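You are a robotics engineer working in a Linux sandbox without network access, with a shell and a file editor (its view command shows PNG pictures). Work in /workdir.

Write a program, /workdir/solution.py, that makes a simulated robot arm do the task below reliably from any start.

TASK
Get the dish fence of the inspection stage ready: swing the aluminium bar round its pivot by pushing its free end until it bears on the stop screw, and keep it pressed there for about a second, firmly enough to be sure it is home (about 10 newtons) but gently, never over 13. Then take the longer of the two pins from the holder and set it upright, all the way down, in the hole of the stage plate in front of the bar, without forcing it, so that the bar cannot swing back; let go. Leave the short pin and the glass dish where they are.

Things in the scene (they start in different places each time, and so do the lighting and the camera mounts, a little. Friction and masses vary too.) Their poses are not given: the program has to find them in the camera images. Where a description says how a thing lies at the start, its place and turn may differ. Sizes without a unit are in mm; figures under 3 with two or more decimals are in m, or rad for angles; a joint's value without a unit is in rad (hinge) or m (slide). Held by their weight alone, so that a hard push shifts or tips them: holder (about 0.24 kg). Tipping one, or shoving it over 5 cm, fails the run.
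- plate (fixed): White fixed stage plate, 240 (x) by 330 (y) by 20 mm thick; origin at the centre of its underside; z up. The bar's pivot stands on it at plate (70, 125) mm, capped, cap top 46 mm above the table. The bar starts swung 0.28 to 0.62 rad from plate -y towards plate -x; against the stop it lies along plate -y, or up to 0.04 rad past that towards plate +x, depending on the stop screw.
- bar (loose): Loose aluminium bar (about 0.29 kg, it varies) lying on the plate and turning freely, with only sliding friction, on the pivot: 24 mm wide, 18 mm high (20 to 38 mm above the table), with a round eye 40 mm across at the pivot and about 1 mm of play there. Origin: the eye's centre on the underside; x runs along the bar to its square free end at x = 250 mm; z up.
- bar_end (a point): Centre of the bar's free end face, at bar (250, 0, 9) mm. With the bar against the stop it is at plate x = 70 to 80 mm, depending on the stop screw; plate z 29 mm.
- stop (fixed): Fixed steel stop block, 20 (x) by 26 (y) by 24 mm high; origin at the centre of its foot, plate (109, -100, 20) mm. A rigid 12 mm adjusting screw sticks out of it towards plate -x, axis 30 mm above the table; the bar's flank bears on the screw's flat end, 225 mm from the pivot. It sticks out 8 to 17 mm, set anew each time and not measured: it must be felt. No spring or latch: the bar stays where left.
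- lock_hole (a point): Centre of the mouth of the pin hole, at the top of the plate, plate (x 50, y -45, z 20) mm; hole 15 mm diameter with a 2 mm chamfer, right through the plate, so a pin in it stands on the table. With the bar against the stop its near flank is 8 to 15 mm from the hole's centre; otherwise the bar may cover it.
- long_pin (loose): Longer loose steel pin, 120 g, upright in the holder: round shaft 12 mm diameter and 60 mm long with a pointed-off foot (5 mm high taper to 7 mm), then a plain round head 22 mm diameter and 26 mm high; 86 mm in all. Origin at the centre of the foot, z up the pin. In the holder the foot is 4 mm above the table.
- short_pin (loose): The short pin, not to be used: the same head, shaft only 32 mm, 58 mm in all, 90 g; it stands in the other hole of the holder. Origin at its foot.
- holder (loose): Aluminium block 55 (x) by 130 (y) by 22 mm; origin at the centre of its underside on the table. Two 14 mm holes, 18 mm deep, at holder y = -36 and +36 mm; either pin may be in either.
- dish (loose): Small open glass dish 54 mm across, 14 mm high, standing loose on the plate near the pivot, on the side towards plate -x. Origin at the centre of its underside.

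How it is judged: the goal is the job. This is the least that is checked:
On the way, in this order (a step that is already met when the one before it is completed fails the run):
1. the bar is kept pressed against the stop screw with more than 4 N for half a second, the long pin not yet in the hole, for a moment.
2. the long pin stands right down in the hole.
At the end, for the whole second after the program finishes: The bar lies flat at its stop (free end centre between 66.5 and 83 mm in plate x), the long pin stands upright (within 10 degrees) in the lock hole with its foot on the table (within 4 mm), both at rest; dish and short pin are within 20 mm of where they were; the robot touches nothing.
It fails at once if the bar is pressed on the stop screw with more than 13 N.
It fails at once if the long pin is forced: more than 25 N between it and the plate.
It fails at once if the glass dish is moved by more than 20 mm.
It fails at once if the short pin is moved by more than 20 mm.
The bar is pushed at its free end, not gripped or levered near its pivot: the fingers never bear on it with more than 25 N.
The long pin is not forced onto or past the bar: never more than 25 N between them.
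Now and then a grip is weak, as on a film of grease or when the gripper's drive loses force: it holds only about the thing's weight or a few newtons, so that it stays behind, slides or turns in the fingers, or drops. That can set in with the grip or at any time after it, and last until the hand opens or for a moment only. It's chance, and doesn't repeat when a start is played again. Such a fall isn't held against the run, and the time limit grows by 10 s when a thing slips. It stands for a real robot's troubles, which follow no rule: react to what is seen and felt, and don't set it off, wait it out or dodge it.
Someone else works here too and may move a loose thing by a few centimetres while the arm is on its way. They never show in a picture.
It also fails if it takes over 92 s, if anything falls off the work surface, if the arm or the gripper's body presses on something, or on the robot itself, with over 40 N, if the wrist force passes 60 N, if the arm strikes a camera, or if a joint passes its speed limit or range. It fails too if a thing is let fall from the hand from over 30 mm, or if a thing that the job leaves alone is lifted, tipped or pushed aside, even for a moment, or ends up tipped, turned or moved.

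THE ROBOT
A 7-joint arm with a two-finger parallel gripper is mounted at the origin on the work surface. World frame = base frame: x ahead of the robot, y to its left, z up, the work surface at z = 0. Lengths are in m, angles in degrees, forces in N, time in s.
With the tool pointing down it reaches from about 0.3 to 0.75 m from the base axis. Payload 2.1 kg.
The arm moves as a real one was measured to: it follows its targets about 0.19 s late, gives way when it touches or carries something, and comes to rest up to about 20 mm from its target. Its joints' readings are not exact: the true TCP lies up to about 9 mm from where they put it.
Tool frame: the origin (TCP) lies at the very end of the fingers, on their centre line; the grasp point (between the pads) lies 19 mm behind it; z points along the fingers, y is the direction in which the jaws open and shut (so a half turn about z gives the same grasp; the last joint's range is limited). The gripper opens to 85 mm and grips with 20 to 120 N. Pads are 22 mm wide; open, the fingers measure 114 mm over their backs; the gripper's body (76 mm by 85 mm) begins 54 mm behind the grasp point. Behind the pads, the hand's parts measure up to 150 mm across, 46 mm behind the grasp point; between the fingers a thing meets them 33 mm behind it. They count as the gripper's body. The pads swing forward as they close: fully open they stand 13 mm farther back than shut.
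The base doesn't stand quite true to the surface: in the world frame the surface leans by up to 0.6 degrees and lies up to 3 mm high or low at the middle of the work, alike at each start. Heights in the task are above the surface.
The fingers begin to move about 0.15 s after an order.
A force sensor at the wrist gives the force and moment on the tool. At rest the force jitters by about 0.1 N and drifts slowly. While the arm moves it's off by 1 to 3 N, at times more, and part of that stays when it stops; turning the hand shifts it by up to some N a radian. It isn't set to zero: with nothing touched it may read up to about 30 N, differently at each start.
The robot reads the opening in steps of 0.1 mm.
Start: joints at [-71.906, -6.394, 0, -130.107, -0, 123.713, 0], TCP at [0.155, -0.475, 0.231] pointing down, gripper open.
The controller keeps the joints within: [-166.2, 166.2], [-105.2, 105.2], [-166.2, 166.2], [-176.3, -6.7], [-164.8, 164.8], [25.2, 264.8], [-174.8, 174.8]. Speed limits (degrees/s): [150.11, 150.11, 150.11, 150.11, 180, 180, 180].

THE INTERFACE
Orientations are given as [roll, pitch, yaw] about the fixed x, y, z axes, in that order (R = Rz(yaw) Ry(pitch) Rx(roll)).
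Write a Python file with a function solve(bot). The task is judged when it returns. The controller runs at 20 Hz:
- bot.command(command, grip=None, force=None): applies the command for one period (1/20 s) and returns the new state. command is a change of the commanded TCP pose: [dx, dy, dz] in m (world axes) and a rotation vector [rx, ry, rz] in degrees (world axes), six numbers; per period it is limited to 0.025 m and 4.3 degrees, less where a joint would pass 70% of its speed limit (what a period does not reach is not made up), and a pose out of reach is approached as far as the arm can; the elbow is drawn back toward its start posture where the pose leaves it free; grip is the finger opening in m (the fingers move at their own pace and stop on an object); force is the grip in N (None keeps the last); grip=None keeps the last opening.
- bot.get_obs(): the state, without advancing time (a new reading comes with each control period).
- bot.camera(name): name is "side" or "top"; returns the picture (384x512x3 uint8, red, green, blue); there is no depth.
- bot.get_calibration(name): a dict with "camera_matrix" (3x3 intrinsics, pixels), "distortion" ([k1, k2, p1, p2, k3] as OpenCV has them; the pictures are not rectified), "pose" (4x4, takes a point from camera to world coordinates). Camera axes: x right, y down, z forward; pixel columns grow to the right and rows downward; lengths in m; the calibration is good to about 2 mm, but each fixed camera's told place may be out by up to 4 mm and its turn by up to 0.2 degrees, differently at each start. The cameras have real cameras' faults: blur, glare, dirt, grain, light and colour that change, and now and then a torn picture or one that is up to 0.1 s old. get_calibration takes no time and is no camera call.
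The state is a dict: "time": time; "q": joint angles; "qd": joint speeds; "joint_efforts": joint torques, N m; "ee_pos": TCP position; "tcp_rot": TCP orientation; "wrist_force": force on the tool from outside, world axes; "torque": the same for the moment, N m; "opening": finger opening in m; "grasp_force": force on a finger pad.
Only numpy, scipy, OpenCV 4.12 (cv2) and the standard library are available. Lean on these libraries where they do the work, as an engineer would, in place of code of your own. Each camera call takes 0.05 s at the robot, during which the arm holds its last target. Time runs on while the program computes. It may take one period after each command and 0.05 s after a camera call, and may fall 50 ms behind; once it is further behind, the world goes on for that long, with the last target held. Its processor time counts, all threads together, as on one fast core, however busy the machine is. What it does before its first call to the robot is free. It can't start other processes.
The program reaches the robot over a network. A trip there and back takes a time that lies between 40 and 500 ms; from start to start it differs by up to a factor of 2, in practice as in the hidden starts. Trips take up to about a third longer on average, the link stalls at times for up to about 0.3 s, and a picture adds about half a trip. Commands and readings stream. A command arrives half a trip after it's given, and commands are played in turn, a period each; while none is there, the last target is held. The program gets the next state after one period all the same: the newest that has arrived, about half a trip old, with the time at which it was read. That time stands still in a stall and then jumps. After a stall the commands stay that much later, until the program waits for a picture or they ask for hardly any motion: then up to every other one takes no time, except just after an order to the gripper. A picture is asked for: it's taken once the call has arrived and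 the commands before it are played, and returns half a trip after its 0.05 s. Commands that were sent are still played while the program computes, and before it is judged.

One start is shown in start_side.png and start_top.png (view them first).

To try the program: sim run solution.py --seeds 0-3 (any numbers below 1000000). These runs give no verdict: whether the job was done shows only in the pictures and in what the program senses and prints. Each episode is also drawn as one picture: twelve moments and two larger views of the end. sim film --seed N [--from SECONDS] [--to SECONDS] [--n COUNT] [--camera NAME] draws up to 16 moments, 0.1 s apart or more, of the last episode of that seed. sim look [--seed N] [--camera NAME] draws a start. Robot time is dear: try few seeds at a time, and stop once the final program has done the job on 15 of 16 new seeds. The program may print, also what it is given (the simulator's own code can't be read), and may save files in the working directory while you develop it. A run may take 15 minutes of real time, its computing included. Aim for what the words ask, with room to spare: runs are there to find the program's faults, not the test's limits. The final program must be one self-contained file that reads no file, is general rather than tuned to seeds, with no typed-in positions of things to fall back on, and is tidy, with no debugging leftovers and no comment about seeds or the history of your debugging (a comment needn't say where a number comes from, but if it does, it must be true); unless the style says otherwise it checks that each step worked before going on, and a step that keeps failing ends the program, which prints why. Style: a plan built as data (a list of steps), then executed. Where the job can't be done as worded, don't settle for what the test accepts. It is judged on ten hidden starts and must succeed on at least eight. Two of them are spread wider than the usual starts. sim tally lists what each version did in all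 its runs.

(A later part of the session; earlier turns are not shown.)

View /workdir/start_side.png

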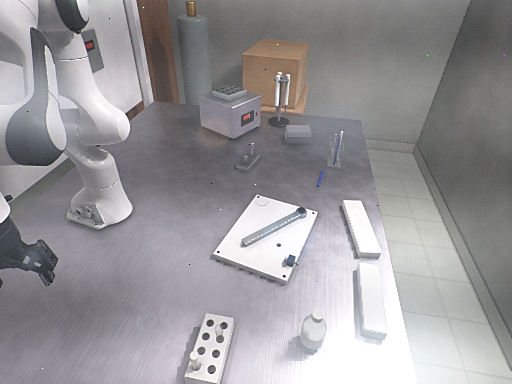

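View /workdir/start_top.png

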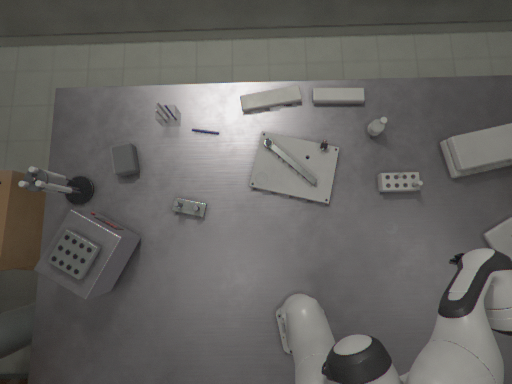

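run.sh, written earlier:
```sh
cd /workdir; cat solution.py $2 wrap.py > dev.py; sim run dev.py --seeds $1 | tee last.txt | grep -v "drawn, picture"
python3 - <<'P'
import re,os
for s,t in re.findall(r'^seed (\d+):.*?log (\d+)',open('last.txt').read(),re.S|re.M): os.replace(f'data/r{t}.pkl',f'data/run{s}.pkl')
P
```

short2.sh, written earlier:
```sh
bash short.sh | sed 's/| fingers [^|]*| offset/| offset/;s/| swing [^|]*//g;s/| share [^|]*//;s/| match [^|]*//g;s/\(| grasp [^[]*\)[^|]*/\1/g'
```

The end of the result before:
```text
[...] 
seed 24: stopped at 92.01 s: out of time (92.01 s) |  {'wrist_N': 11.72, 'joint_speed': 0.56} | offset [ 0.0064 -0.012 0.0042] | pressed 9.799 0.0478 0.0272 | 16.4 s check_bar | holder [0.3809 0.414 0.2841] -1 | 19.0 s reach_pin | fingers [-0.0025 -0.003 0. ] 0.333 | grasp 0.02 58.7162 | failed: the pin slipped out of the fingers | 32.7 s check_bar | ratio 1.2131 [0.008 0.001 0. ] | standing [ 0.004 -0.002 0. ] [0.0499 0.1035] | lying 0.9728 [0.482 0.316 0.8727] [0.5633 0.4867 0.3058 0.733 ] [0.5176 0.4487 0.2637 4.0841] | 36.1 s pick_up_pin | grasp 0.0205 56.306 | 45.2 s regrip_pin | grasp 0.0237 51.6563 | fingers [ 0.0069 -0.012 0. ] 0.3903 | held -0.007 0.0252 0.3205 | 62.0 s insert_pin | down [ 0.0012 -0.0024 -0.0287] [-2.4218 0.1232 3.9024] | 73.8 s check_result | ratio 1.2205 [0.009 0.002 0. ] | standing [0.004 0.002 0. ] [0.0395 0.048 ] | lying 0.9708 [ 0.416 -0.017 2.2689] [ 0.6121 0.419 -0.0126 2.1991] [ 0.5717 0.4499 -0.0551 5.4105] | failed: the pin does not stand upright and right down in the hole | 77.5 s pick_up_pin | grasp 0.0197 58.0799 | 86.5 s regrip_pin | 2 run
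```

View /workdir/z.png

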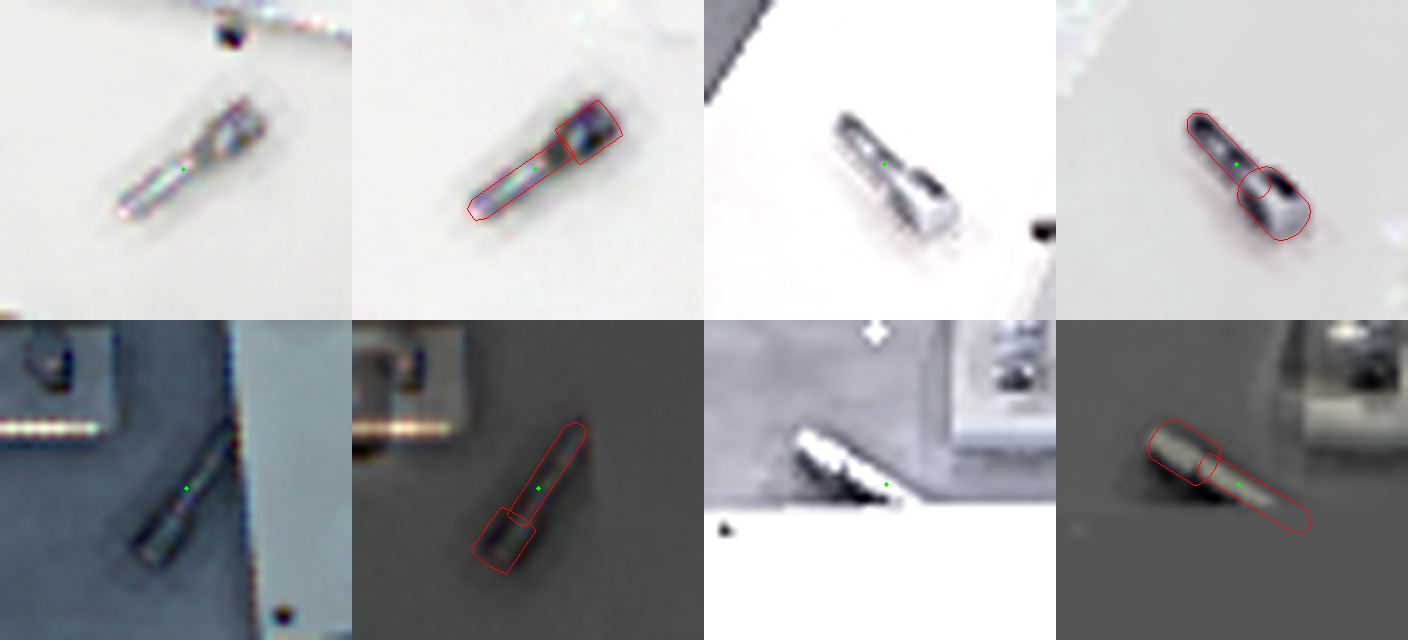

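```bash
cd /workdir && cat solution.py
```

```bash
cd /workdir && cat run.sh short2.sh wrap.py ed.py t12.py t9.py; sim tally | tail -30
```

```text
"""Swing the dish fence against its stop, press it home, and lock it with the long pin.

The top camera places things on the table. The side camera is tied to it on the plate, and the
arm to both by one touch and one picture of the fingertips. The work itself is the list PLAN.
Lengths are in m, angles in rad, forces in N.
"""
from collections import Counter, deque, namedtuple
from itertools import cycle

import cv2
import numpy as np
from scipy.ndimage import gaussian_filter1d
from scipy.optimize import least_squares, minimize
from scipy.spatial.transform import Rotation

cv2.setNumThreads(1)

# The plate and what is fixed on it, in the plate's frame.
PLATE_HALF, PLATE_TOP = (0.120, 0.165), 0.020
SCREWS = [(sx * 0.108, sy * 0.153, PLATE_TOP) for sx in (-1, 1) for sy in (-1, 1)]
HOLE = np.array([0.050, -0.045, PLATE_TOP])
PIVOT = np.array([0.070, 0.125, PLATE_TOP])
CAP, STOP = (0.070, 0.125, 0.046), (0.109, -0.100, 0.044)

# The loose things.
BAR_LENGTH, BAR_HALF, BAR_TOP = 0.250, 0.012, 0.038
HOLDER_HALF, HOLDER_TOP, HOLDER_PITCH, HOLDER_FLOOR = (0.0275, 0.065), 0.022, 0.036, 0.004
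LONG_SHAFT, SHORT_SHAFT, SHAFT_R, HEAD_R, HEAD = 0.060, 0.032, 0.006, 0.011, 0.026
HEAD_CENTRE = LONG_SHAFT + HEAD / 2  # from the long pin's foot
LYING_SLOPE, LYING_HEIGHT = 0.09, 0.012  # a lying pin's axis, and its head's centre above the floor

# The fingers. Their dark outline is a stack of boxes: half width, thickness, from and to height.
PAD_HALF = 0.011
FINGER_BOXES = [(0.0076, 0.0072, 0.0, 0.02), (0.0076, 0.0122, 0.0086, 0.06),
                (0.0122, 0.031, 0.0454, 0.08), (0.0122, 0.058, 0.076, 0.1)]

# How the work is done.
WORK_AREA = (0.20, 0.86, -0.50, 0.66)  # x and y range searched in the pictures
PARK, PARK_YAW = np.array([0.28, -0.28, 0.22]), 0.4  # here the arm is out of both cameras' way
PUSH_RADIUS = 0.225  # opposite the stop screw, so the wrist feels the force on the screw
PRESS_FORCE, PRESS_TIME = 10.0, 1.0
GRASP_HEIGHT = 0.063  # fingertips above the pin's foot; in the holder that is too high for the short pin
GRIP_FORCE, GRASP_OPENING = 60.0, 0.050
SHOW_POINT = np.array([-0.01, -0.045, 0.056])  # plate frame: the side camera sees bare plate behind the pin
HOLE_SEARCH = [(-0.0005, 0.0), (-0.002, 0.006), (-0.002, -0.006), (-0.005, 0.0), (0.003, 0.0)]
REGRIP_POINT = (-0.035, -0.06, PLATE_TOP)  # plate frame: room for a lying pin's head
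WRIST_TURN = 2.9  # the last joint's range either way, less a margin
STANDING, LEANING, LYING, IN_HOLE = "standing", "leaning in the hole", "lying", "upright in the hole"
HELD_FLAT, HELD, SEATED, LET_GO = "held flat", "held", "held in the hole", "let go"
TIME_LIMIT, SLIP_ALLOWANCE, SHORTEST_RETRY = 92.0, 10.0, 14.0
DT, TRAIL, TRIM_GAIN = 0.05, 8, 2.0

UP = np.array([0.0, 0.0, 1.0])
ALL_WAYS, SIDEWAYS, UPWAYS, NO_TRIM = np.eye(3), np.diag([1.0, 1.0, 0.0]), np.outer(UP, UP), np.zeros((3, 3))
CIRCLE = np.array([(np.cos(a), np.sin(a)) for a in np.linspace(0, 2 * np.pi, 16, endpoint=False)])


class Failure(Exception):
    """A step did not work."""


class PinLost(Failure):
    """The pin is no longer in the hand."""


# ----------------------------------------------------------------- geometry
def unit(v):
    return v / np.linalg.norm(v)


def heading(v):
    return np.arctan2(v[1], v[0])


def rot_z(angle):
    c, s = np.cos(angle), np.sin(angle)
    return np.array([[c, -s, 0.0], [s, c, 0.0], [0.0, 0.0, 1.0]])


def pointing_down(yaw):
    return Rotation.from_euler("xyz", [np.pi, 0.0, yaw])


def place(pose, points):
    """World coordinates of points given in a frame (x, y, yaw) on the table."""
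    return np.asarray(points, float) @ rot_z(pose[2]).T + [pose[0], pose[1], 0.0]


def within(pose, half, xy):
    """Whether points lie in the rectangle with these half sides about a frame's origin."""
    return (np.abs((xy - pose[:2]) @ rot_z(pose[2])[:2, :2]) < half).all(-1)


def bar_pose(plate, swing):
    return np.array([*place(plate, PIVOT)[:2], plate[2] - np.pi / 2 - swing])


def holder_seat(holder, side):
    """Where a pin's foot stands in the holder; side is +1 or -1 along the holder's y."""
    return place(holder, (0.0, side * HOLDER_PITCH, HOLDER_FLOOR))


# ------------------------------------------------------- cameras and shapes
class Camera:
    def __init__(self, calibration):
        self.K = np.array(calibration["camera_matrix"], float)
        self.distortion = np.array(calibration["distortion"], float)
        pose = np.array(calibration["pose"], float)
        self.R, self.origin = pose[:3, :3], pose[:3, 3].copy()

    def project(self, points):
        """As cv2.projectPoints, which is too slow here because it also works out derivatives."""
        p = (np.asarray(points, float) - self.origin) @ self.R
        x, y = p[..., 0] / p[..., 2], p[..., 1] / p[..., 2]
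        k1, k2, p1, p2, k3 = self.distortion
        r2 = x * x + y * y
        k = 1 + r2 * (k1 + r2 * (k2 + r2 * k3))
        u = x * k + 2 * p1 * x * y + p2 * (r2 + 2 * x * x)
        v = y * k + 2 * p2 * x * y + p1 * (r2 + 2 * y * y)
        return np.stack([u * self.K[0, 0] + self.K[0, 2], v * self.K[1, 1] + self.K[1, 2]], -1)

    def sample(self, image, points):
        return pixels_at(image, self.project(points))

    def across(self, point):
        """The level direction at right angles to the line of sight, to the right in the picture."""
        return unit(np.cross(point - self.origin, UP))

    def mask(self, image, faces, grow=0):
        """The pixels that the faces cover, grown by some pixels."""
        mask = np.zeros(image.shape[:2], np.uint8)
        for face in faces:
            fill_hull(mask, self.project(face), 1)
        return cv2.dilate(mask, np.ones((2 * grow + 1, 2 * grow + 1))) > 0


def pixels_at(image, uv):
    return cv2.remap(image, uv.astype(np.float32), None, cv2.INTER_LINEAR, borderMode=cv2.BORDER_REPLICATE)


def fill_hull(canvas, uv, value):
    cv2.fillConvexPoly(canvas, cv2.convexHull(np.round(uv * 16).astype(np.int32)), value, shift=4)


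def table_grid(step, z):
    """Points over the work area at height z: rows run along x, columns along y."""
    x, y = np.meshgrid(np.arange(*WORK_AREA[:2], step), np.arange(*WORK_AREA[2:], step), indexing="ij")
    return np.stack([x, y, np.full_like(x, z)], -1)


def box_faces(cam, pose, x, y, z):
    """The faces of an upright box that the camera sees."""
    ring = np.array([(x[0], y[0]), (x[1], y[0]), (x[1], y[1]), (x[0], y[1])])
    low, high = (place(pose, np.c_[ring, np.full(4, h)]) for h in z)
    sides = [np.array([low[a - 1], low[a], high[a], high[a - 1]]) for a in range(4)]
    facing = np.cross(low - np.roll(low, 1, 0), UP) * (cam.origin - low)
    return [side for side, seen in zip(sides, facing.sum(1) > 0) if seen] + [high]


def pin_faces(foot, shaft=LONG_SHAFT, axis=UP, sunk=0.0):
    """Shaft, head and head top of a pin, as points whose hulls are their outlines."""
    across = unit(np.cross(axis, (1.0, 0.0, 0.0) if abs(axis[2]) > 0.5 else UP))
    ring = CIRCLE @ np.array([across, np.cross(axis, across)])

    def solid(*sections):
        return np.vstack([foot + axis * along + ring * radius for along, radius in sections])

    tip = [(sunk, SHAFT_R)] if sunk else [(0.0, 0.0035), (0.005, SHAFT_R)]
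    return [solid(*tip, (shaft, SHAFT_R)), solid((shaft, HEAD_R), (shaft + HEAD, HEAD_R)),
            solid((shaft + HEAD, HEAD_R))]


def holder_faces(cam, holder, long_side):
    faces = box_faces(cam, holder, *((-half, half) for half in HOLDER_HALF), (0.0, HOLDER_TOP))
    for side in sorted((-1, 1), key=lambda s: -np.linalg.norm(holder_seat(holder, s) - cam.origin)):
        shaft = LONG_SHAFT if side == long_side else SHORT_SHAFT
        faces += pin_faces(holder_seat(holder, side), shaft, sunk=HOLDER_TOP - HOLDER_FLOOR)
    return faces


def finger_parts(rot, opening):
    """The boxes of both fingers, from the TCP, in world axes; the two tips come first."""
    back = 0.013 * (opening / 0.085) ** 2
    return [rot.apply([(x, side * (opening / 2 + y), -back - z)
                       for x in (-wide, wide) for y in (0.0, thick) for z in (low, high)])
            for wide, thick, low, high in FINGER_BOXES for side in (-1, 1)]


# ---------------------------------------------------------- picture fitting
def log_grey(image):
    return np.log(image.mean(2) + 10.0).astype(np.float32)


def change(image, before):
    """The picture in per cent of an earlier one, so that what has not changed is an even grey."""
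    return 100 * (cv2.GaussianBlur(image, (0, 0), 0.5) + 10) / (cv2.GaussianBlur(before, (0, 0), 0.5) + 10)


def edge_strength(image):
    smooth = cv2.GaussianBlur(np.sqrt(image), (0, 0), 0.7)
    return np.sqrt((cv2.Sobel(smooth, -1, 1, 0) ** 2 + cv2.Sobel(smooth, -1, 0, 1) ** 2).sum(2))


def darkness(grey, size):
    kernel = cv2.getStructuringElement(cv2.MORPH_ELLIPSE, (size, size))
    return cv2.morphologyEx(cv2.GaussianBlur(grey, (0, 0), 0.6), cv2.MORPH_BLACKHAT, kernel)


def shifted(image, offset):
    """image(p + offset), the offset in rows and columns."""
    move = np.array([[1, 0, -round(offset[1])], [0, 1, -round(offset[0])]], np.float32)
    return cv2.warpAffine(image, move, image.shape[::-1], flags=cv2.INTER_NEAREST)


def polish(cost, start, scale, evaluations=60):
    start = np.asarray(start, float)
    options = dict(initial_simplex=np.vstack([start, start + np.diag(scale)]), maxfev=evaluations,
                   xatol=2e-4, fatol=1e-4)
    found = minimize(cost, start, method="Nelder-Mead", options=options)
    return found.x, found.fun


class Patch:
    """The part of a picture round some points, explained by a smooth background and plain faces."""
    FINE = 4

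    def __init__(self, cam, image, points, margin, terms=6, hidden=None):
        uv = cam.project(points)
        self.cam = cam
        self.low = np.maximum(np.floor(uv.min(0) - margin).astype(int), 0)
        high = np.ceil(uv.max(0) + margin).astype(int)
        window = np.s_[self.low[1]:high[1], self.low[0]:high[0]]
        self.shape = image[window].shape[:2]
        self.used = np.ones(self.shape, bool) if hidden is None else ~hidden[window]
        self.pixels = np.atleast_3d(cv2.GaussianBlur(np.sqrt(image[window]), (0, 0), 0.5))[self.used].astype(float)
        v, u = (g[self.used] for g in np.mgrid[-1:1:self.shape[0] * 1j, -1:1:self.shape[1] * 1j])
        self.smooth = np.array([np.ones_like(u), u, v, u * u, u * v, v * v])[:terms]
        self.plain = self.residual(self.smooth)

    def residual(self, basis):
        colours = np.linalg.solve(basis @ basis.T + 1e-3 * np.eye(len(basis)), basis @ self.pixels)
        return np.sqrt(((self.pixels - basis.T @ colours) ** 2).sum(1) + 0.05).sum()

    def misfit(self, faces):
        """Share of the contrast left unexplained. Faces go back to front; a list is one colour."""
        labels = np.zeros((self.shape[0] * self.FINE, self.shape[1] * self.FINE), np.uint8)
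        for k, face in enumerate(faces, 1):
            for part in face if isinstance(face, list) else [face]:
                fill_hull(labels, (self.cam.project(part) - self.low + 0.5) * self.FINE - 0.5, k)
        masks = [cv2.resize((labels == k).astype(np.float32), self.shape[::-1], interpolation=cv2.INTER_AREA)
                 for k in range(1, len(faces) + 1)]
        soft = [cv2.GaussianBlur(mask, (0, 0), 0.7)[self.used] for mask in masks]
        return self.residual(np.vstack([self.smooth, soft])) / self.plain


def edge_support(cam, image, faces, shifts):
    """For each of the world shifts, how well the faces' outlines lie on edges in the picture."""
    points, normals = [], []
    for face in faces:
        hull = cv2.convexHull(cam.project(face).astype(np.float32))[:, 0]
        for a, b in zip(hull, np.roll(hull, -1, 0)):
            count = int(2 * np.linalg.norm(b - a))
            points += [a + (b - a) * (k + 0.5) / count for k in range(count)]
            normals += [unit(b - a)[::-1] * (1, -1) for _ in range(count)]
    centre = np.vstack(faces).mean(0)
    uv = np.array(points) + (cam.project(centre + shifts) - cam.project(centre))[:, None]
    grey, step = cv2.GaussianBlur(np.sqrt(image.mean(2)), (0, 0), 0.5), 0.6 * np.array(normals)
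    return np.sqrt(np.abs(pixels_at(grey, uv + step) - pixels_at(grey, uv - step))).mean(1)


def span(first, second, reach_first, reach_second, step):
    """A grid of shifts along two directions."""
    return np.array([a * first + b * second for a in np.arange(-reach_first, reach_first + 1e-6, step)
                     for b in np.arange(-reach_second, reach_second + 1e-6, step)])


# ----------------------------------------------------------- finding things
def search_plate(cam, image):
    """Rough plate pose, from the pattern of its dark screws, hole, cap and stop."""
    step, grey = 0.003, log_grey(image)
    small, large = darkness(grey, 7), darkness(grey, 15)
    marks = [(p, small) for p in SCREWS + [HOLE]] + [(p, large) for p in (CAP, STOP)]
    maps = [np.sqrt(cv2.GaussianBlur(cam.sample(dark, table_grid(step, p[2])), (0, 0), 1.2).clip(0, 0.25))
            for p, dark in marks]
    grid, found = table_grid(step, 0.0), []
    for yaw in np.radians(np.arange(-60, 60.1, 1.5)):
        score = sum(np.log(shifted(m, (rot_z(yaw) @ p)[:2] / step) + 0.1) for m, (p, _) in zip(maps, marks))
        at = np.unravel_index(score.argmax(), score.shape)
        found.append((score[at], *grid[at][:2], yaw))
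    return np.array(max(found)[1:])


def dark_spot(dark, uv, reach):
    """Centre and depth of the dark spot near a pixel."""
    v, u = np.mgrid[-6:7, -6:7] + np.round(uv[::-1]).astype(int)[:, None, None]
    patch = dark[v.clip(0, dark.shape[0] - 1), u.clip(0, dark.shape[1] - 1)]
    for _ in range(4):
        near = patch * np.clip(reach + 0.5 - np.hypot(u - uv[0], v - uv[1]), 0, 1)
        weight = np.maximum(near - 0.3 * near.max(), 1e-9)
        uv = np.array([(weight * u).sum(), (weight * v).sum()]) / weight.sum()
    return uv, near.max()


def fit_plate(cam, image, pose):
    """Plate pose from the screws and the hole, and how many of those five agree with it."""
    dark, marks = darkness(log_grey(image), 7), np.array(SCREWS + [HOLE])
    for reach in (3.0, 2.2):
        spots = [dark_spot(dark, uv, reach) for uv in cam.project(place(pose, marks))]
        seen = np.array([uv for uv, _ in spots])
        clear = np.array([depth > 0.04 for _, depth in spots])

        def error(p):
            return ((cam.project(place(p, marks)) - seen) * clear[:, None]).ravel()

        pose = least_squares(error, pose, loss="cauchy", f_scale=0.4, x_scale=[0.003, 0.003, 0.02]).x
    return pose, int((clear & (np.linalg.norm(error(pose).reshape(-1, 2), axis=1) < 1.0)).sum())


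def find_bar(cams, images, plate):
    """The bar's swing from plate -y, from the straight edges along its flanks."""
    swings, along = np.arange(-0.10, 0.85, 0.004), np.linspace(0.06, 0.24, 40)

    def lines(y):
        points = np.c_[along, np.full(len(along), y), np.full(len(along), BAR_TOP)]
< truncated lines 325-729 >
....offset - arm.pos, axis])
                return
            arm.jaws(GRASP_OPENING)
            if not on_head:
                break
        raise Failure("the fingers do not grip the pin's head")

    # The steps for the bar.
    def survey(self):
        top, side = self.cams["top"], self.cams["side"]
        self.stand_back()
        plate, agreeing = fit_plate(top, self.views["top"], search_plate(top, self.views["top"]))
        from_side, agreeing_side = fit_plate(side, self.views["side"], plate)
        if min(agreeing, agreeing_side) < 3:
            raise Failure("the plate's screws and hole are not to be seen")
        side.origin += place(plate, HOLE) - place(from_side, HOLE)
        self.plate, self.swing = plate, find_bar(self.cams, self.views, plate)
        note("plate", self.plate, agreeing, agreeing_side, "swing", self.swing)

    def touch_plate(self):
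        """See the shut fingers behind the bar and stand them on the plate: this gives the offset."""
        arm, cam = self.arm, self.cams["side"]
        spot = self.beside_bar(self.swing, 0.03, PLATE_TOP)
        arm.grip = 0.0
        arm.move(spot + 0.16 * UP, spot + 0.05 * UP, rot=self.facing_camera(spot), speed=0.45)
        _, shift = self.see_fingers(0.024)
        if shift is None:
            raise Failure("the fingertips are not to be seen")
        sight = arm.pos - self.offset + shift - cam.origin
        arm.move(spot + 0.035 * UP, rot=pointing_down(self.plate[2]))
        arm.wait(0.3)
        arm.touch_down(spot[2])
        higher = arm.pos[2] - spot[2]
        arm.unload()
        if higher > 0.014:
            raise Failure("the fingers came down on something above the plate")
        self.offset = self.offset - shift + higher * sight / sight[2]
        note("offset", self.offset)

    def swing_bar(self):
        """Push the free end round to just short of the stop."""
        arm, height = self.arm, PLATE_TOP + 0.0065
        arm.move(np.r_[arm.goal[:2], self.offset[2] + height - 0.002], trim=NO_TRIM)
        swings = np.linspace(max(self.swing, 0.05), 0.05, 8)
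        arm.move(*[self.beside_bar(swing, 0.0, height) for swing in swings], speed=0.06, guard=7.0)
        arm.wait(0.5)

    def press_bar(self):
        arm, along = self.arm, rot_z(self.plate[2])[:, 0]
        arm.tare()
        held = push = 0.0
        deadline = arm.time + 10.0
        while held < PRESS_TIME and arm.time < deadline and (arm.pos - self.on_plate(PIVOT)) @ along < -0.004:
            arm.creep(along * np.clip(0.0025 * (PRESS_FORCE + 0.2 - push), -0.014, 0.014), UPWAYS * (push < 1.5))
            push = -arm.force @ along
            held = held + DT * arm.fresh if abs(push - PRESS_FORCE) < 1.0 else 0.0
        note("pressed", push, (arm.pos - self.on_plate((0, 0, 0))) @ along, arm.pos[2] - self.offset[2])
        arm.move(np.r_[(arm.pos - 0.015 * along)[:2], arm.goal[2] + 0.005], speed=0.1, trim=NO_TRIM)
        arm.wait(0.15, NO_TRIM)
        if held < PRESS_TIME:
            raise Failure("the bar did not come to bear on the stop")

    def check_bar(self):
        self.stand_back()
        self.swing = find_bar(self.cams, self.views, self.plate)
        note("swing", self.swing)
        if self.swing > 0.05:
            raise Failure("the bar is not at its stop")

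    # The steps that get the pin into the hand.
    def find_pin(self):
        """Find the long pin: in the holder, or wherever it went once it has left the hand."""
        hole, self.lean = place(self.plate, HOLE), np.zeros(3)
        if self.arm.lost_at is not None:
            shift, clarity = find_standing_pin(self.cams, self.views, self.bare, hole)
            if clarity > 0.4:
                self.seat = SIDEWAYS @ hole + shift
                self.surroundings = pin_faces(self.seat)
                self.pin = STANDING if shift[2] > 0 else LEANING if np.linalg.norm(shift) > 0.008 else IN_HOLE
                return
            self.lying, self.floor, clarity = find_lying_pin(self.cams, self.views, self.bare, self.plate,
                                                             self.holder, self.long_side, self.arm.lost_at)
            if clarity > 0.7:
                self.pin = LYING
                return
        holder, self.long_side = find_holder(self.cams, self.views, self.plate, self.long_side)
        if self.grasped_air and np.linalg.norm(holder[:2] - self.holder[:2]) < 0.006:
            self.long_side = -self.long_side  # the fingers shut above the short pin
        self.holder, self.bare, self.grasped_air, self.arm.lost_at = holder, self.views, False, None
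        self.seat, self.pin = holder_seat(self.holder, self.long_side), STANDING
        self.surroundings = holder_faces(self.cams["side"], self.holder, self.long_side)
        if self.handled:
            lean = find_head(self.cams, self.views, self.seat, 0.015)
            self.lean = lean * (np.linalg.norm(lean) > 0.005)
        note("holder", self.holder, self.long_side)

    def reach_pin(self):
        """Bring the open fingers down round the head, and centre them on it by sight.

        The jaws lie across the line of sight, because that is the way the camera measures well and
        a pin that the jaws pull to one side stays askew in them.
        """
        arm, cam = self.arm, self.cams["side"]
        self.lean -= cam.across(self.seat) * (self.lean @ cam.across(self.seat))  # that part the jaws put right
        target = self.seat + self.lean + self.offset + GRASP_HEIGHT * UP
        arm.grip = GRASP_OPENING
        arm.move(target + 0.09 * UP, rot=self.facing_camera(target, np.pi / 2), speed=0.45)
        arm.wait(0.3)
        if not unmoved(cam, arm.look("side"), self.views["side"], self.surroundings):
            raise Failure("the pin has been moved")
        arm.tare()
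        arm.move(target + 0.036 * UP, speed=0.08, guard=6.0)
        _, shift = self.see_fingers(0.012)
        if shift is not None:
            sideways = cam.across(target) * (shift @ cam.across(target))
            target -= np.clip(sideways + (shift - sideways) / 2, -0.007, 0.007)  # depth is seen less well
        arm.move(target, speed=0.03, guard=6.0)
        arm.settle(guard=6.0)

    def take_pin(self):
        arm = self.arm
        self.grasp(np.r_[(arm.pos - self.offset - self.lean)[:2], self.seat[2]], unit(self.lean + HEAD_CENTRE * UP))
        self.pin = HELD
        arm.rise(0.03, speed=0.04)
        arm.move(arm.goal + 0.04 * UP)

    def pick_up_pin(self):
        """Take a lying pin by its head, from straight above."""
        arm = self.arm
        target = np.r_[self.lying[:2], self.floor + 0.005] + self.offset
        twist = (self.lying[2] - heading(target) + np.pi) % (2 * np.pi) - np.pi
        yaw = heading(target) + np.clip(twist, -WRIST_TURN, WRIST_TURN)
        arm.grip = 0.042
        arm.move(target + 0.12 * UP, rot=pointing_down(heading(target) + np.clip(twist, -1.5, 1.5)), speed=0.45)
        arm.move(target + 0.09 * UP, rot=pointing_down(yaw))
        arm.move(target + 0.035 * UP, speed=0.1)
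        arm.settle(0.8)
        arm.tare()
        arm.move(target, speed=0.03, guard=6.0)
        arm.settle(0.8, guard=6.0)
        self.grasp(*lying_pin((*(arm.pos - self.offset)[:2], yaw), self.floor))
        self.pin = HELD_FLAT
        arm.rise(0.09 - self.floor)

    def regrip_pin(self):
        """Lay the pin on the plate and take it with the hand aslant, so that it can be stood upright."""
        arm, yaw = self.arm, self.plate[2]
        spot = self.on_plate(REGRIP_POINT)
        arm.move(arm.goal, rot=pointing_down(heading(arm.goal)))
        arm.move(spot + 0.07 * UP, spot + 0.03 * UP, rot=pointing_down(yaw))
        arm.settle(0.8)
        arm.touch_down(spot[2] + 0.005)
        arm.unload()
        arm.release(0.032)
        head = np.r_[arm.pos[:2], spot[2]]
        slant = np.interp(np.linalg.norm(spot), (0.42, 0.58), (0.9, 0.66))  # less where the arm is stretched
        rot = Rotation.from_rotvec(slant * rot_z(yaw)[:, 1]) * pointing_down(yaw)
        target = head + 0.003 * UP - rot.apply((PAD_HALF, 0.0, 0.0))  # the pads' low corner beside the head's centre
        arm.move(arm.goal + 0.007 * UP, trim=NO_TRIM)
        arm.move(target + 0.004 * UP, rot=rot)
        arm.settle()
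        arm.move(target)
        arm.settle(1.0)
        self.grasp(*lying_pin((*(head - self.offset)[:2], yaw), PLATE_TOP))
        self.pin = HELD
        arm.rise(0.09)

    # The steps that set the pin in the hole.
    def hold_pin_at(self, *points, speed=0.3):
        """Move the pin's foot through points of the plate's frame, ending upright."""
        rot = Rotation.align_vectors([UP, self.jaw_line], [self.axis, (0, 1, 0)], [np.inf, 1.0])[0]
        self.arm.move(*(self.on_plate(points) - rot.apply(self.foot)), rot=rot, speed=speed, guard=8.0)

    def carry_pin(self):
        """Bring the pin over the plate; from the holder, midway between the dish and the pivot."""
        over_plate = within(self.plate, PLATE_HALF, self.arm.pos[:2])
        self.hold_pin_at(*[] if over_plate else [(0.01, 0.15, 0.075)], SHOW_POINT + 0.005 * UP)
        self.arm.wait(0.2)
        self.arm.tare()

    def measure_pin(self):
        """See how the pin sits in the fingers, against the bare plate."""
        arm, cam = self.arm, self.cams["side"]
        self.hold_pin_at(SHOW_POINT, speed=0.08)
        picture, shift = self.see_fingers(0.008)
        arm.wait(0.2)
        if shift is not None:
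            self.offset = self.offset - cam.across(arm.pos) * (shift @ cam.across(arm.pos))
        tcp = arm.pos - self.offset
        fingers = [part + tcp for part in finger_parts(arm.rot, arm.opening)]
        foot, axis = find_held_pin(cam, picture, self.bare["side"], tcp + arm.rot.apply(self.foot),
                                   arm.rot.apply(self.axis), fingers, abs(self.jaw_line @ cam.across(tcp)) > 0.7)
        self.foot, self.axis = arm.rot.inv().apply([foot - tcp, axis])

    def lower_pin(self):
        """Go down with a light force, giving way sideways; returns the height where the foot stops."""
        arm = self.arm
        heights, touched, deadline = deque(maxlen=8), False, arm.time + 8.0
        while arm.time < deadline:
            force = arm.force
            touched = touched or np.linalg.norm(force) > 2.0
            sideways = SIDEWAYS @ force
            give = 0.002 * sideways * max(0.0, 1 - 1.0 / (np.linalg.norm(sideways) + 1e-9))
            arm.creep(give - UP * np.clip(0.0025 * (9.0 - force[2]), -0.012, 0.012), NO_TRIM if touched else SIDEWAYS)
            heights.append((arm.pos + arm.rot.apply(self.foot) - self.offset)[2])
            if (force[2] > (3.5 if heights[-1] < 0.008 else 6.5) and np.ptp(heights) < 0.0004) or heights[-1] < -0.01:
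                break
        note("down", rot_z(-self.plate[2]) @ (arm.pos + arm.rot.apply(self.foot) - self.on_plate(HOLE)), arm.force)
        arm.unload()
        return heights[-1]

    def insert_pin(self):
        """Lower the pin into the hole; if it stands on the plate instead, try places round about."""
        arm, start = self.arm, SHOW_POINT[2]
        arm.tare()
        for _ in range(3):
            self.hold_pin_at((*(HOLE[:2] + next(self.search)), start), speed=0.08)
            arm.wait(0.4)
            height = self.lower_pin()
            if height < 0.009:
                self.pin = SEATED
                return
            if abs(height - PLATE_TOP) > 0.005:
                break
            arm.rise(0.01)
            start = height + 0.01
        arm.rise(max(SHOW_POINT[2] - height, 0.03), speed=0.06)
        raise Failure("the pin did not go into the hole")

    def right_pin(self):
        """Stand up a pin that leans in the hole: the jaws close in on its head without gripping it."""
        arm, hole = self.arm, SIDEWAYS @ place(self.plate, HOLE)
        lean = unit(self.seat - hole)
        target = hole - 0.001 * lean + GRASP_HEIGHT * UP + self.offset  # its foot is at the far wall
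        arm.grip = 0.07
        arm.move(target + 0.09 * UP, target + 0.04 * UP, rot=pointing_down((heading(lean) + 2.5) % np.pi - 2.5 + np.pi / 2),
                 speed=0.45)
        arm.wait(0.5)
        arm.tare()
        arm.move(target, speed=0.03, guard=6.0)
        arm.settle(guard=6.0)
        note("cage", arm.pos - target)
        for arm.grip in np.r_[np.linspace(0.06, 0.03, 14), np.linspace(0.03, 0.0228, 12), np.full(8, 0.0228)]:
            arm.tick(trim=NO_TRIM)
        self.pin = SEATED

    def let_go(self):
        arm = self.arm
        arm.release(GRASP_OPENING)
        if arm.opening < GRASP_OPENING - 0.01:
            raise Failure("the fingers did not open")
        self.pin = LET_GO
        arm.rise(0.05, speed=0.1)

    def check_result(self):
        self.check_bar()
        self.find_pin()
        if self.pin != IN_HOLE:
            raise Failure("the pin does not stand upright and right down in the hole")


# A step with `pin` set is done only while the pin is in that state. One that fails sends the
# plan back to `back_to`, until it has had its tries; a lost pin sends it back to look again.
Step = namedtuple("Step", "action pin back_to tries")
PLAN = [
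    Step(Job.survey, None, Job.survey, 3),
    Step(Job.touch_plate, None, Job.survey, 3),
    Step(Job.swing_bar, None, Job.survey, 3),
    Step(Job.press_bar, None, Job.survey, 3),
    Step(Job.check_bar, None, Job.touch_plate, 3),
    Step(Job.find_pin, None, Job.check_bar, 3),
    Step(Job.reach_pin, STANDING, Job.check_bar, 4),
    Step(Job.take_pin, STANDING, Job.check_bar, 3),
    Step(Job.pick_up_pin, LYING, Job.check_bar, 3),
    Step(Job.regrip_pin, HELD_FLAT, Job.check_bar, 2),
    Step(Job.carry_pin, HELD, Job.carry_pin, 3),
    Step(Job.measure_pin, HELD, Job.carry_pin, 3),
    Step(Job.insert_pin, HELD, Job.measure_pin, 4),
    Step(Job.right_pin, LEANING, Job.check_bar, 3),
    Step(Job.let_go, SEATED, Job.let_go, 2),
    Step(Job.check_result, LET_GO, Job.reach_pin, 4),
]


def solve(bot):
    job, failures, index, limit = Job(bot), Counter(), 0, TIME_LIMIT
    actions = [step.action for step in PLAN]
    while index < len(PLAN):
        step, index = PLAN[index], index + 1
        if step.pin not in (None, job.pin):
            continue
        name = step.action.__name__
        print(f"{job.arm.time:5.1f} s  {name}")
        try:
            step.action(job)
        except Failure as failure:
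            print(f"         failed: {failure}")
            lost = isinstance(failure, PinLost)
            failures[name] += 1
            limit += SLIP_ALLOWANCE * lost
            if failures[name] >= step.tries or job.arm.time > limit - SHORTEST_RETRY:
                print(f"Giving up at {name}, try {failures[name]}, after {job.arm.time:.0f} s: {failure}.")
                return
            index = actions.index(Job.check_bar if lost else step.back_to)
    print("Done: the bar is at its stop and the long pin stands in the lock hole.")
```

```text
cd /workdir; cat solution.py $2 wrap.py > dev.py; sim run dev.py --seeds $1 | tee last.txt | grep -v "drawn, picture\|printed:" | python3 fmt.py
python3 - <<'P'
import re,os
for s,t in re.findall(r'^seed (\d+):(?:(?!^seed).)*?log (\d+)',open('last.txt').read(),re.S|re.M): (os.path.exists(f'data/run{s}.pkl') and os.replace(f'data/run{s}.pkl',f'data/old{s}_{os.getpid()}.pkl'),os.replace(f'data/r{t}.pkl',f'data/run{s}.pkl'))
P
bash short.sh | sed 's/| fingers [^|]*| offset/| offset/;s/| swing [^|]*//g;s/| share [^|]*//;s/| match [^|]*//g;s/\(| grasp [^[]*\)[^|]*/\1/g'

import pickle as _pk, builtins as _b
_solve=solve
class _Bot:
    def __init__(s,b): s.b=b;s.L=[];s.pics=[];s.c=np.zeros(3);s.marks=[]
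    def __getattr__(s,n): return getattr(s.b,n)
    def command(s,c,grip=None,force=None):
        o=s.b.command(c,grip=grip,force=force);s.c=s.c+c[:3]
        s.L.append(np.r_[o['time'],_J[0].arm.goal,o['ee_pos'],o['wrist_force'],o['torque'],o['tcp_rot'],o['q'],o['opening'],o['grasp_force'],s.c]);return o
    def camera(s,n):
        im=s.b.camera(n);s.pics.append((n,s.marks[-1][0] if s.marks else '',s.b.get_obs(),im));return im
_J=[];_init=Job.__init__
def _i(self,bot): _J.append(self);_init(self,bot)
Job.__init__=_i
def solve(bot):
    global print
    B=_Bot(bot)
    def print(*a,**k):
        if a and isinstance(a[0],str) and ' s  ' in a[0]: B.marks.append((a[0].split(' s  ')[1],bot.get_obs()['time']))
        _b.print(*a,**k)
    try:_solve(B)
    finally:
        j=_J[0];cal={n:bot.get_calibration(n) for n in('top','side')};tag='%04d%04d'%tuple(np.round(cal['top']['pose'][:2,3]*1e4))
        _pk.dump(dict(L=np.array(B.L),pics=B.pics,marks=B.marks,cal=cal,side_origin=j.cams['side'].origin,job={k:v for k,v in vars(j).items() if isinstance(v,(np.ndarray,float,int))}),open(f'data/r{tag}.pkl','wb'));_b.print('log',tag)
s=open('solution.py').read()
def rep(a,b):
    global s
    assert s.count(a)>=1,a
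    s=s.replace(a,b)
def between(a,b,new):
    global s
    i=s.index(a);j=s.index(b,i);s=s[:i]+new+s[j:]
def save():open('solution.py','w').write(s)
from sh import *
def med(P):return np.median([p[1] for p in P],0).astype(np.float32)
V=[]
for s in sys.argv[1:]:
    d=load(s);j=d['job'];c=d['cams']['top'];h=j['holder'];r=[]
    for st,k in(('check_bar',slice(0,3)),('check_result',slice(-3,None))):
        im=med(pics(d,st,'top')[k]);F=box_faces(c,h,(-.0275,.0275),(-.065,.065),(0,.022))[-1:];S=span(*np.eye(3)[:2],.012,.012,.0005);r.append(S[edge_support(c,im,F,S).argmax()])
        V.append(zoom(d['cams']['side'],med(pics(d,st)[k]),[*h[:2],.03],pin_faces(holder_seat(h,-j['long_side']),SHORT_SHAFT)[2:],w=16,up=20,dn=14,k=7))
    print(s,((r[1]-r[0])*1e3).round(1))
sheet(V,8)
from sh import *
V=[]
def med(P):return np.median([p[1] for p in P],0).astype(np.float32)
for s in sys.argv[1:]:
    d=load(s);j=d['job'];cams={n:d['cams'][n] for n in('top','side')};h=place(j['plate'],HOLE)
    B={n:med(pics(d,'check_bar',n)[:3]) for n in cams};st='check_result' if pics(d,'check_result') else 'check_pin'
    for k in range(0,len(pics(d,st)),3):
        A={n:med(pics(d,st,n)[k:k+3]) for n in cams};print(s,end='');sh,c=find_standing_pin(cams,A,B,h)
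        for n in cams:V.append(zoom(cams[n],A[n],h,pin_faces(h*[1,1,0]+sh)[2:],w=14,up=22,dn=8));cv2.putText(V[-1],s,(5,15),0,.5,(255,255,0))
sheet(V,8)
versions 1-9: 51 runs
version 10, dev.py: 2 runs, on seeds 5,14; peak wrist force 11 N, highest fall 0 mm, largest shift of a thing to be left alone 2 mm
version 11, dev.py: 3 runs, on seeds 7,11,14; peak wrist force 12 N, highest fall 0 mm, largest shift of a thing to be left alone 5 mm
version 12, dev.py: 1 runs, on seeds 14; peak wrist force 12 N, highest fall 0 mm, largest shift of a thing to be left alone 3 mm
version 13, dev.py: 6 runs, on seeds 5,7,11,13-15; peak wrist force 12 N, highest fall 0 mm, largest shift of a thing to be left alone 6 mm
version 14, dev.py: 2 runs, on seeds 16-17; peak wrist force 11 N, highest fall 0 mm, largest shift of a thing to be left alone 6 mm
version 15, dev.py: 2 runs, on seeds 18-19; peak wrist force 11 N, highest fall 26 mm, largest shift of a thing to be left alone 5 mm
version 16, dev.py: 3 runs, on seeds 16-17,20; peak wrist force 11 N, highest fall 0 mm, largest shift of a thing to be left alone 6 mm
version 17, dev.py: 8 runs, on seeds 21-28; peak wrist force 12 N, highest fall 0 mm, largest shift of a thing to be left alone 6 mm
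version 18, dev.py: 1 runs, on seeds 20; peak wrist force 11 N, highest fall 0 mm, largest shift of a thing to be left alone 4 mm
version 19, dev.py: 2 runs, on seeds 25-26; peak wrist force 11 N, highest fall 16 mm, largest shift of a thing to be left alone 41 mm
version 20, dev.py: 2 runs, on seeds 20,22; peak wrist force 11 N, highest fall 4 mm, largest shift of a thing to be left alone 5 mm
version 21, dev.py: 2 runs, on seeds 24-25; peak wrist force 12 N, highest fall 16 mm, largest shift of a thing to be left alone 5 mm
The program as it stands hasn't run.
```

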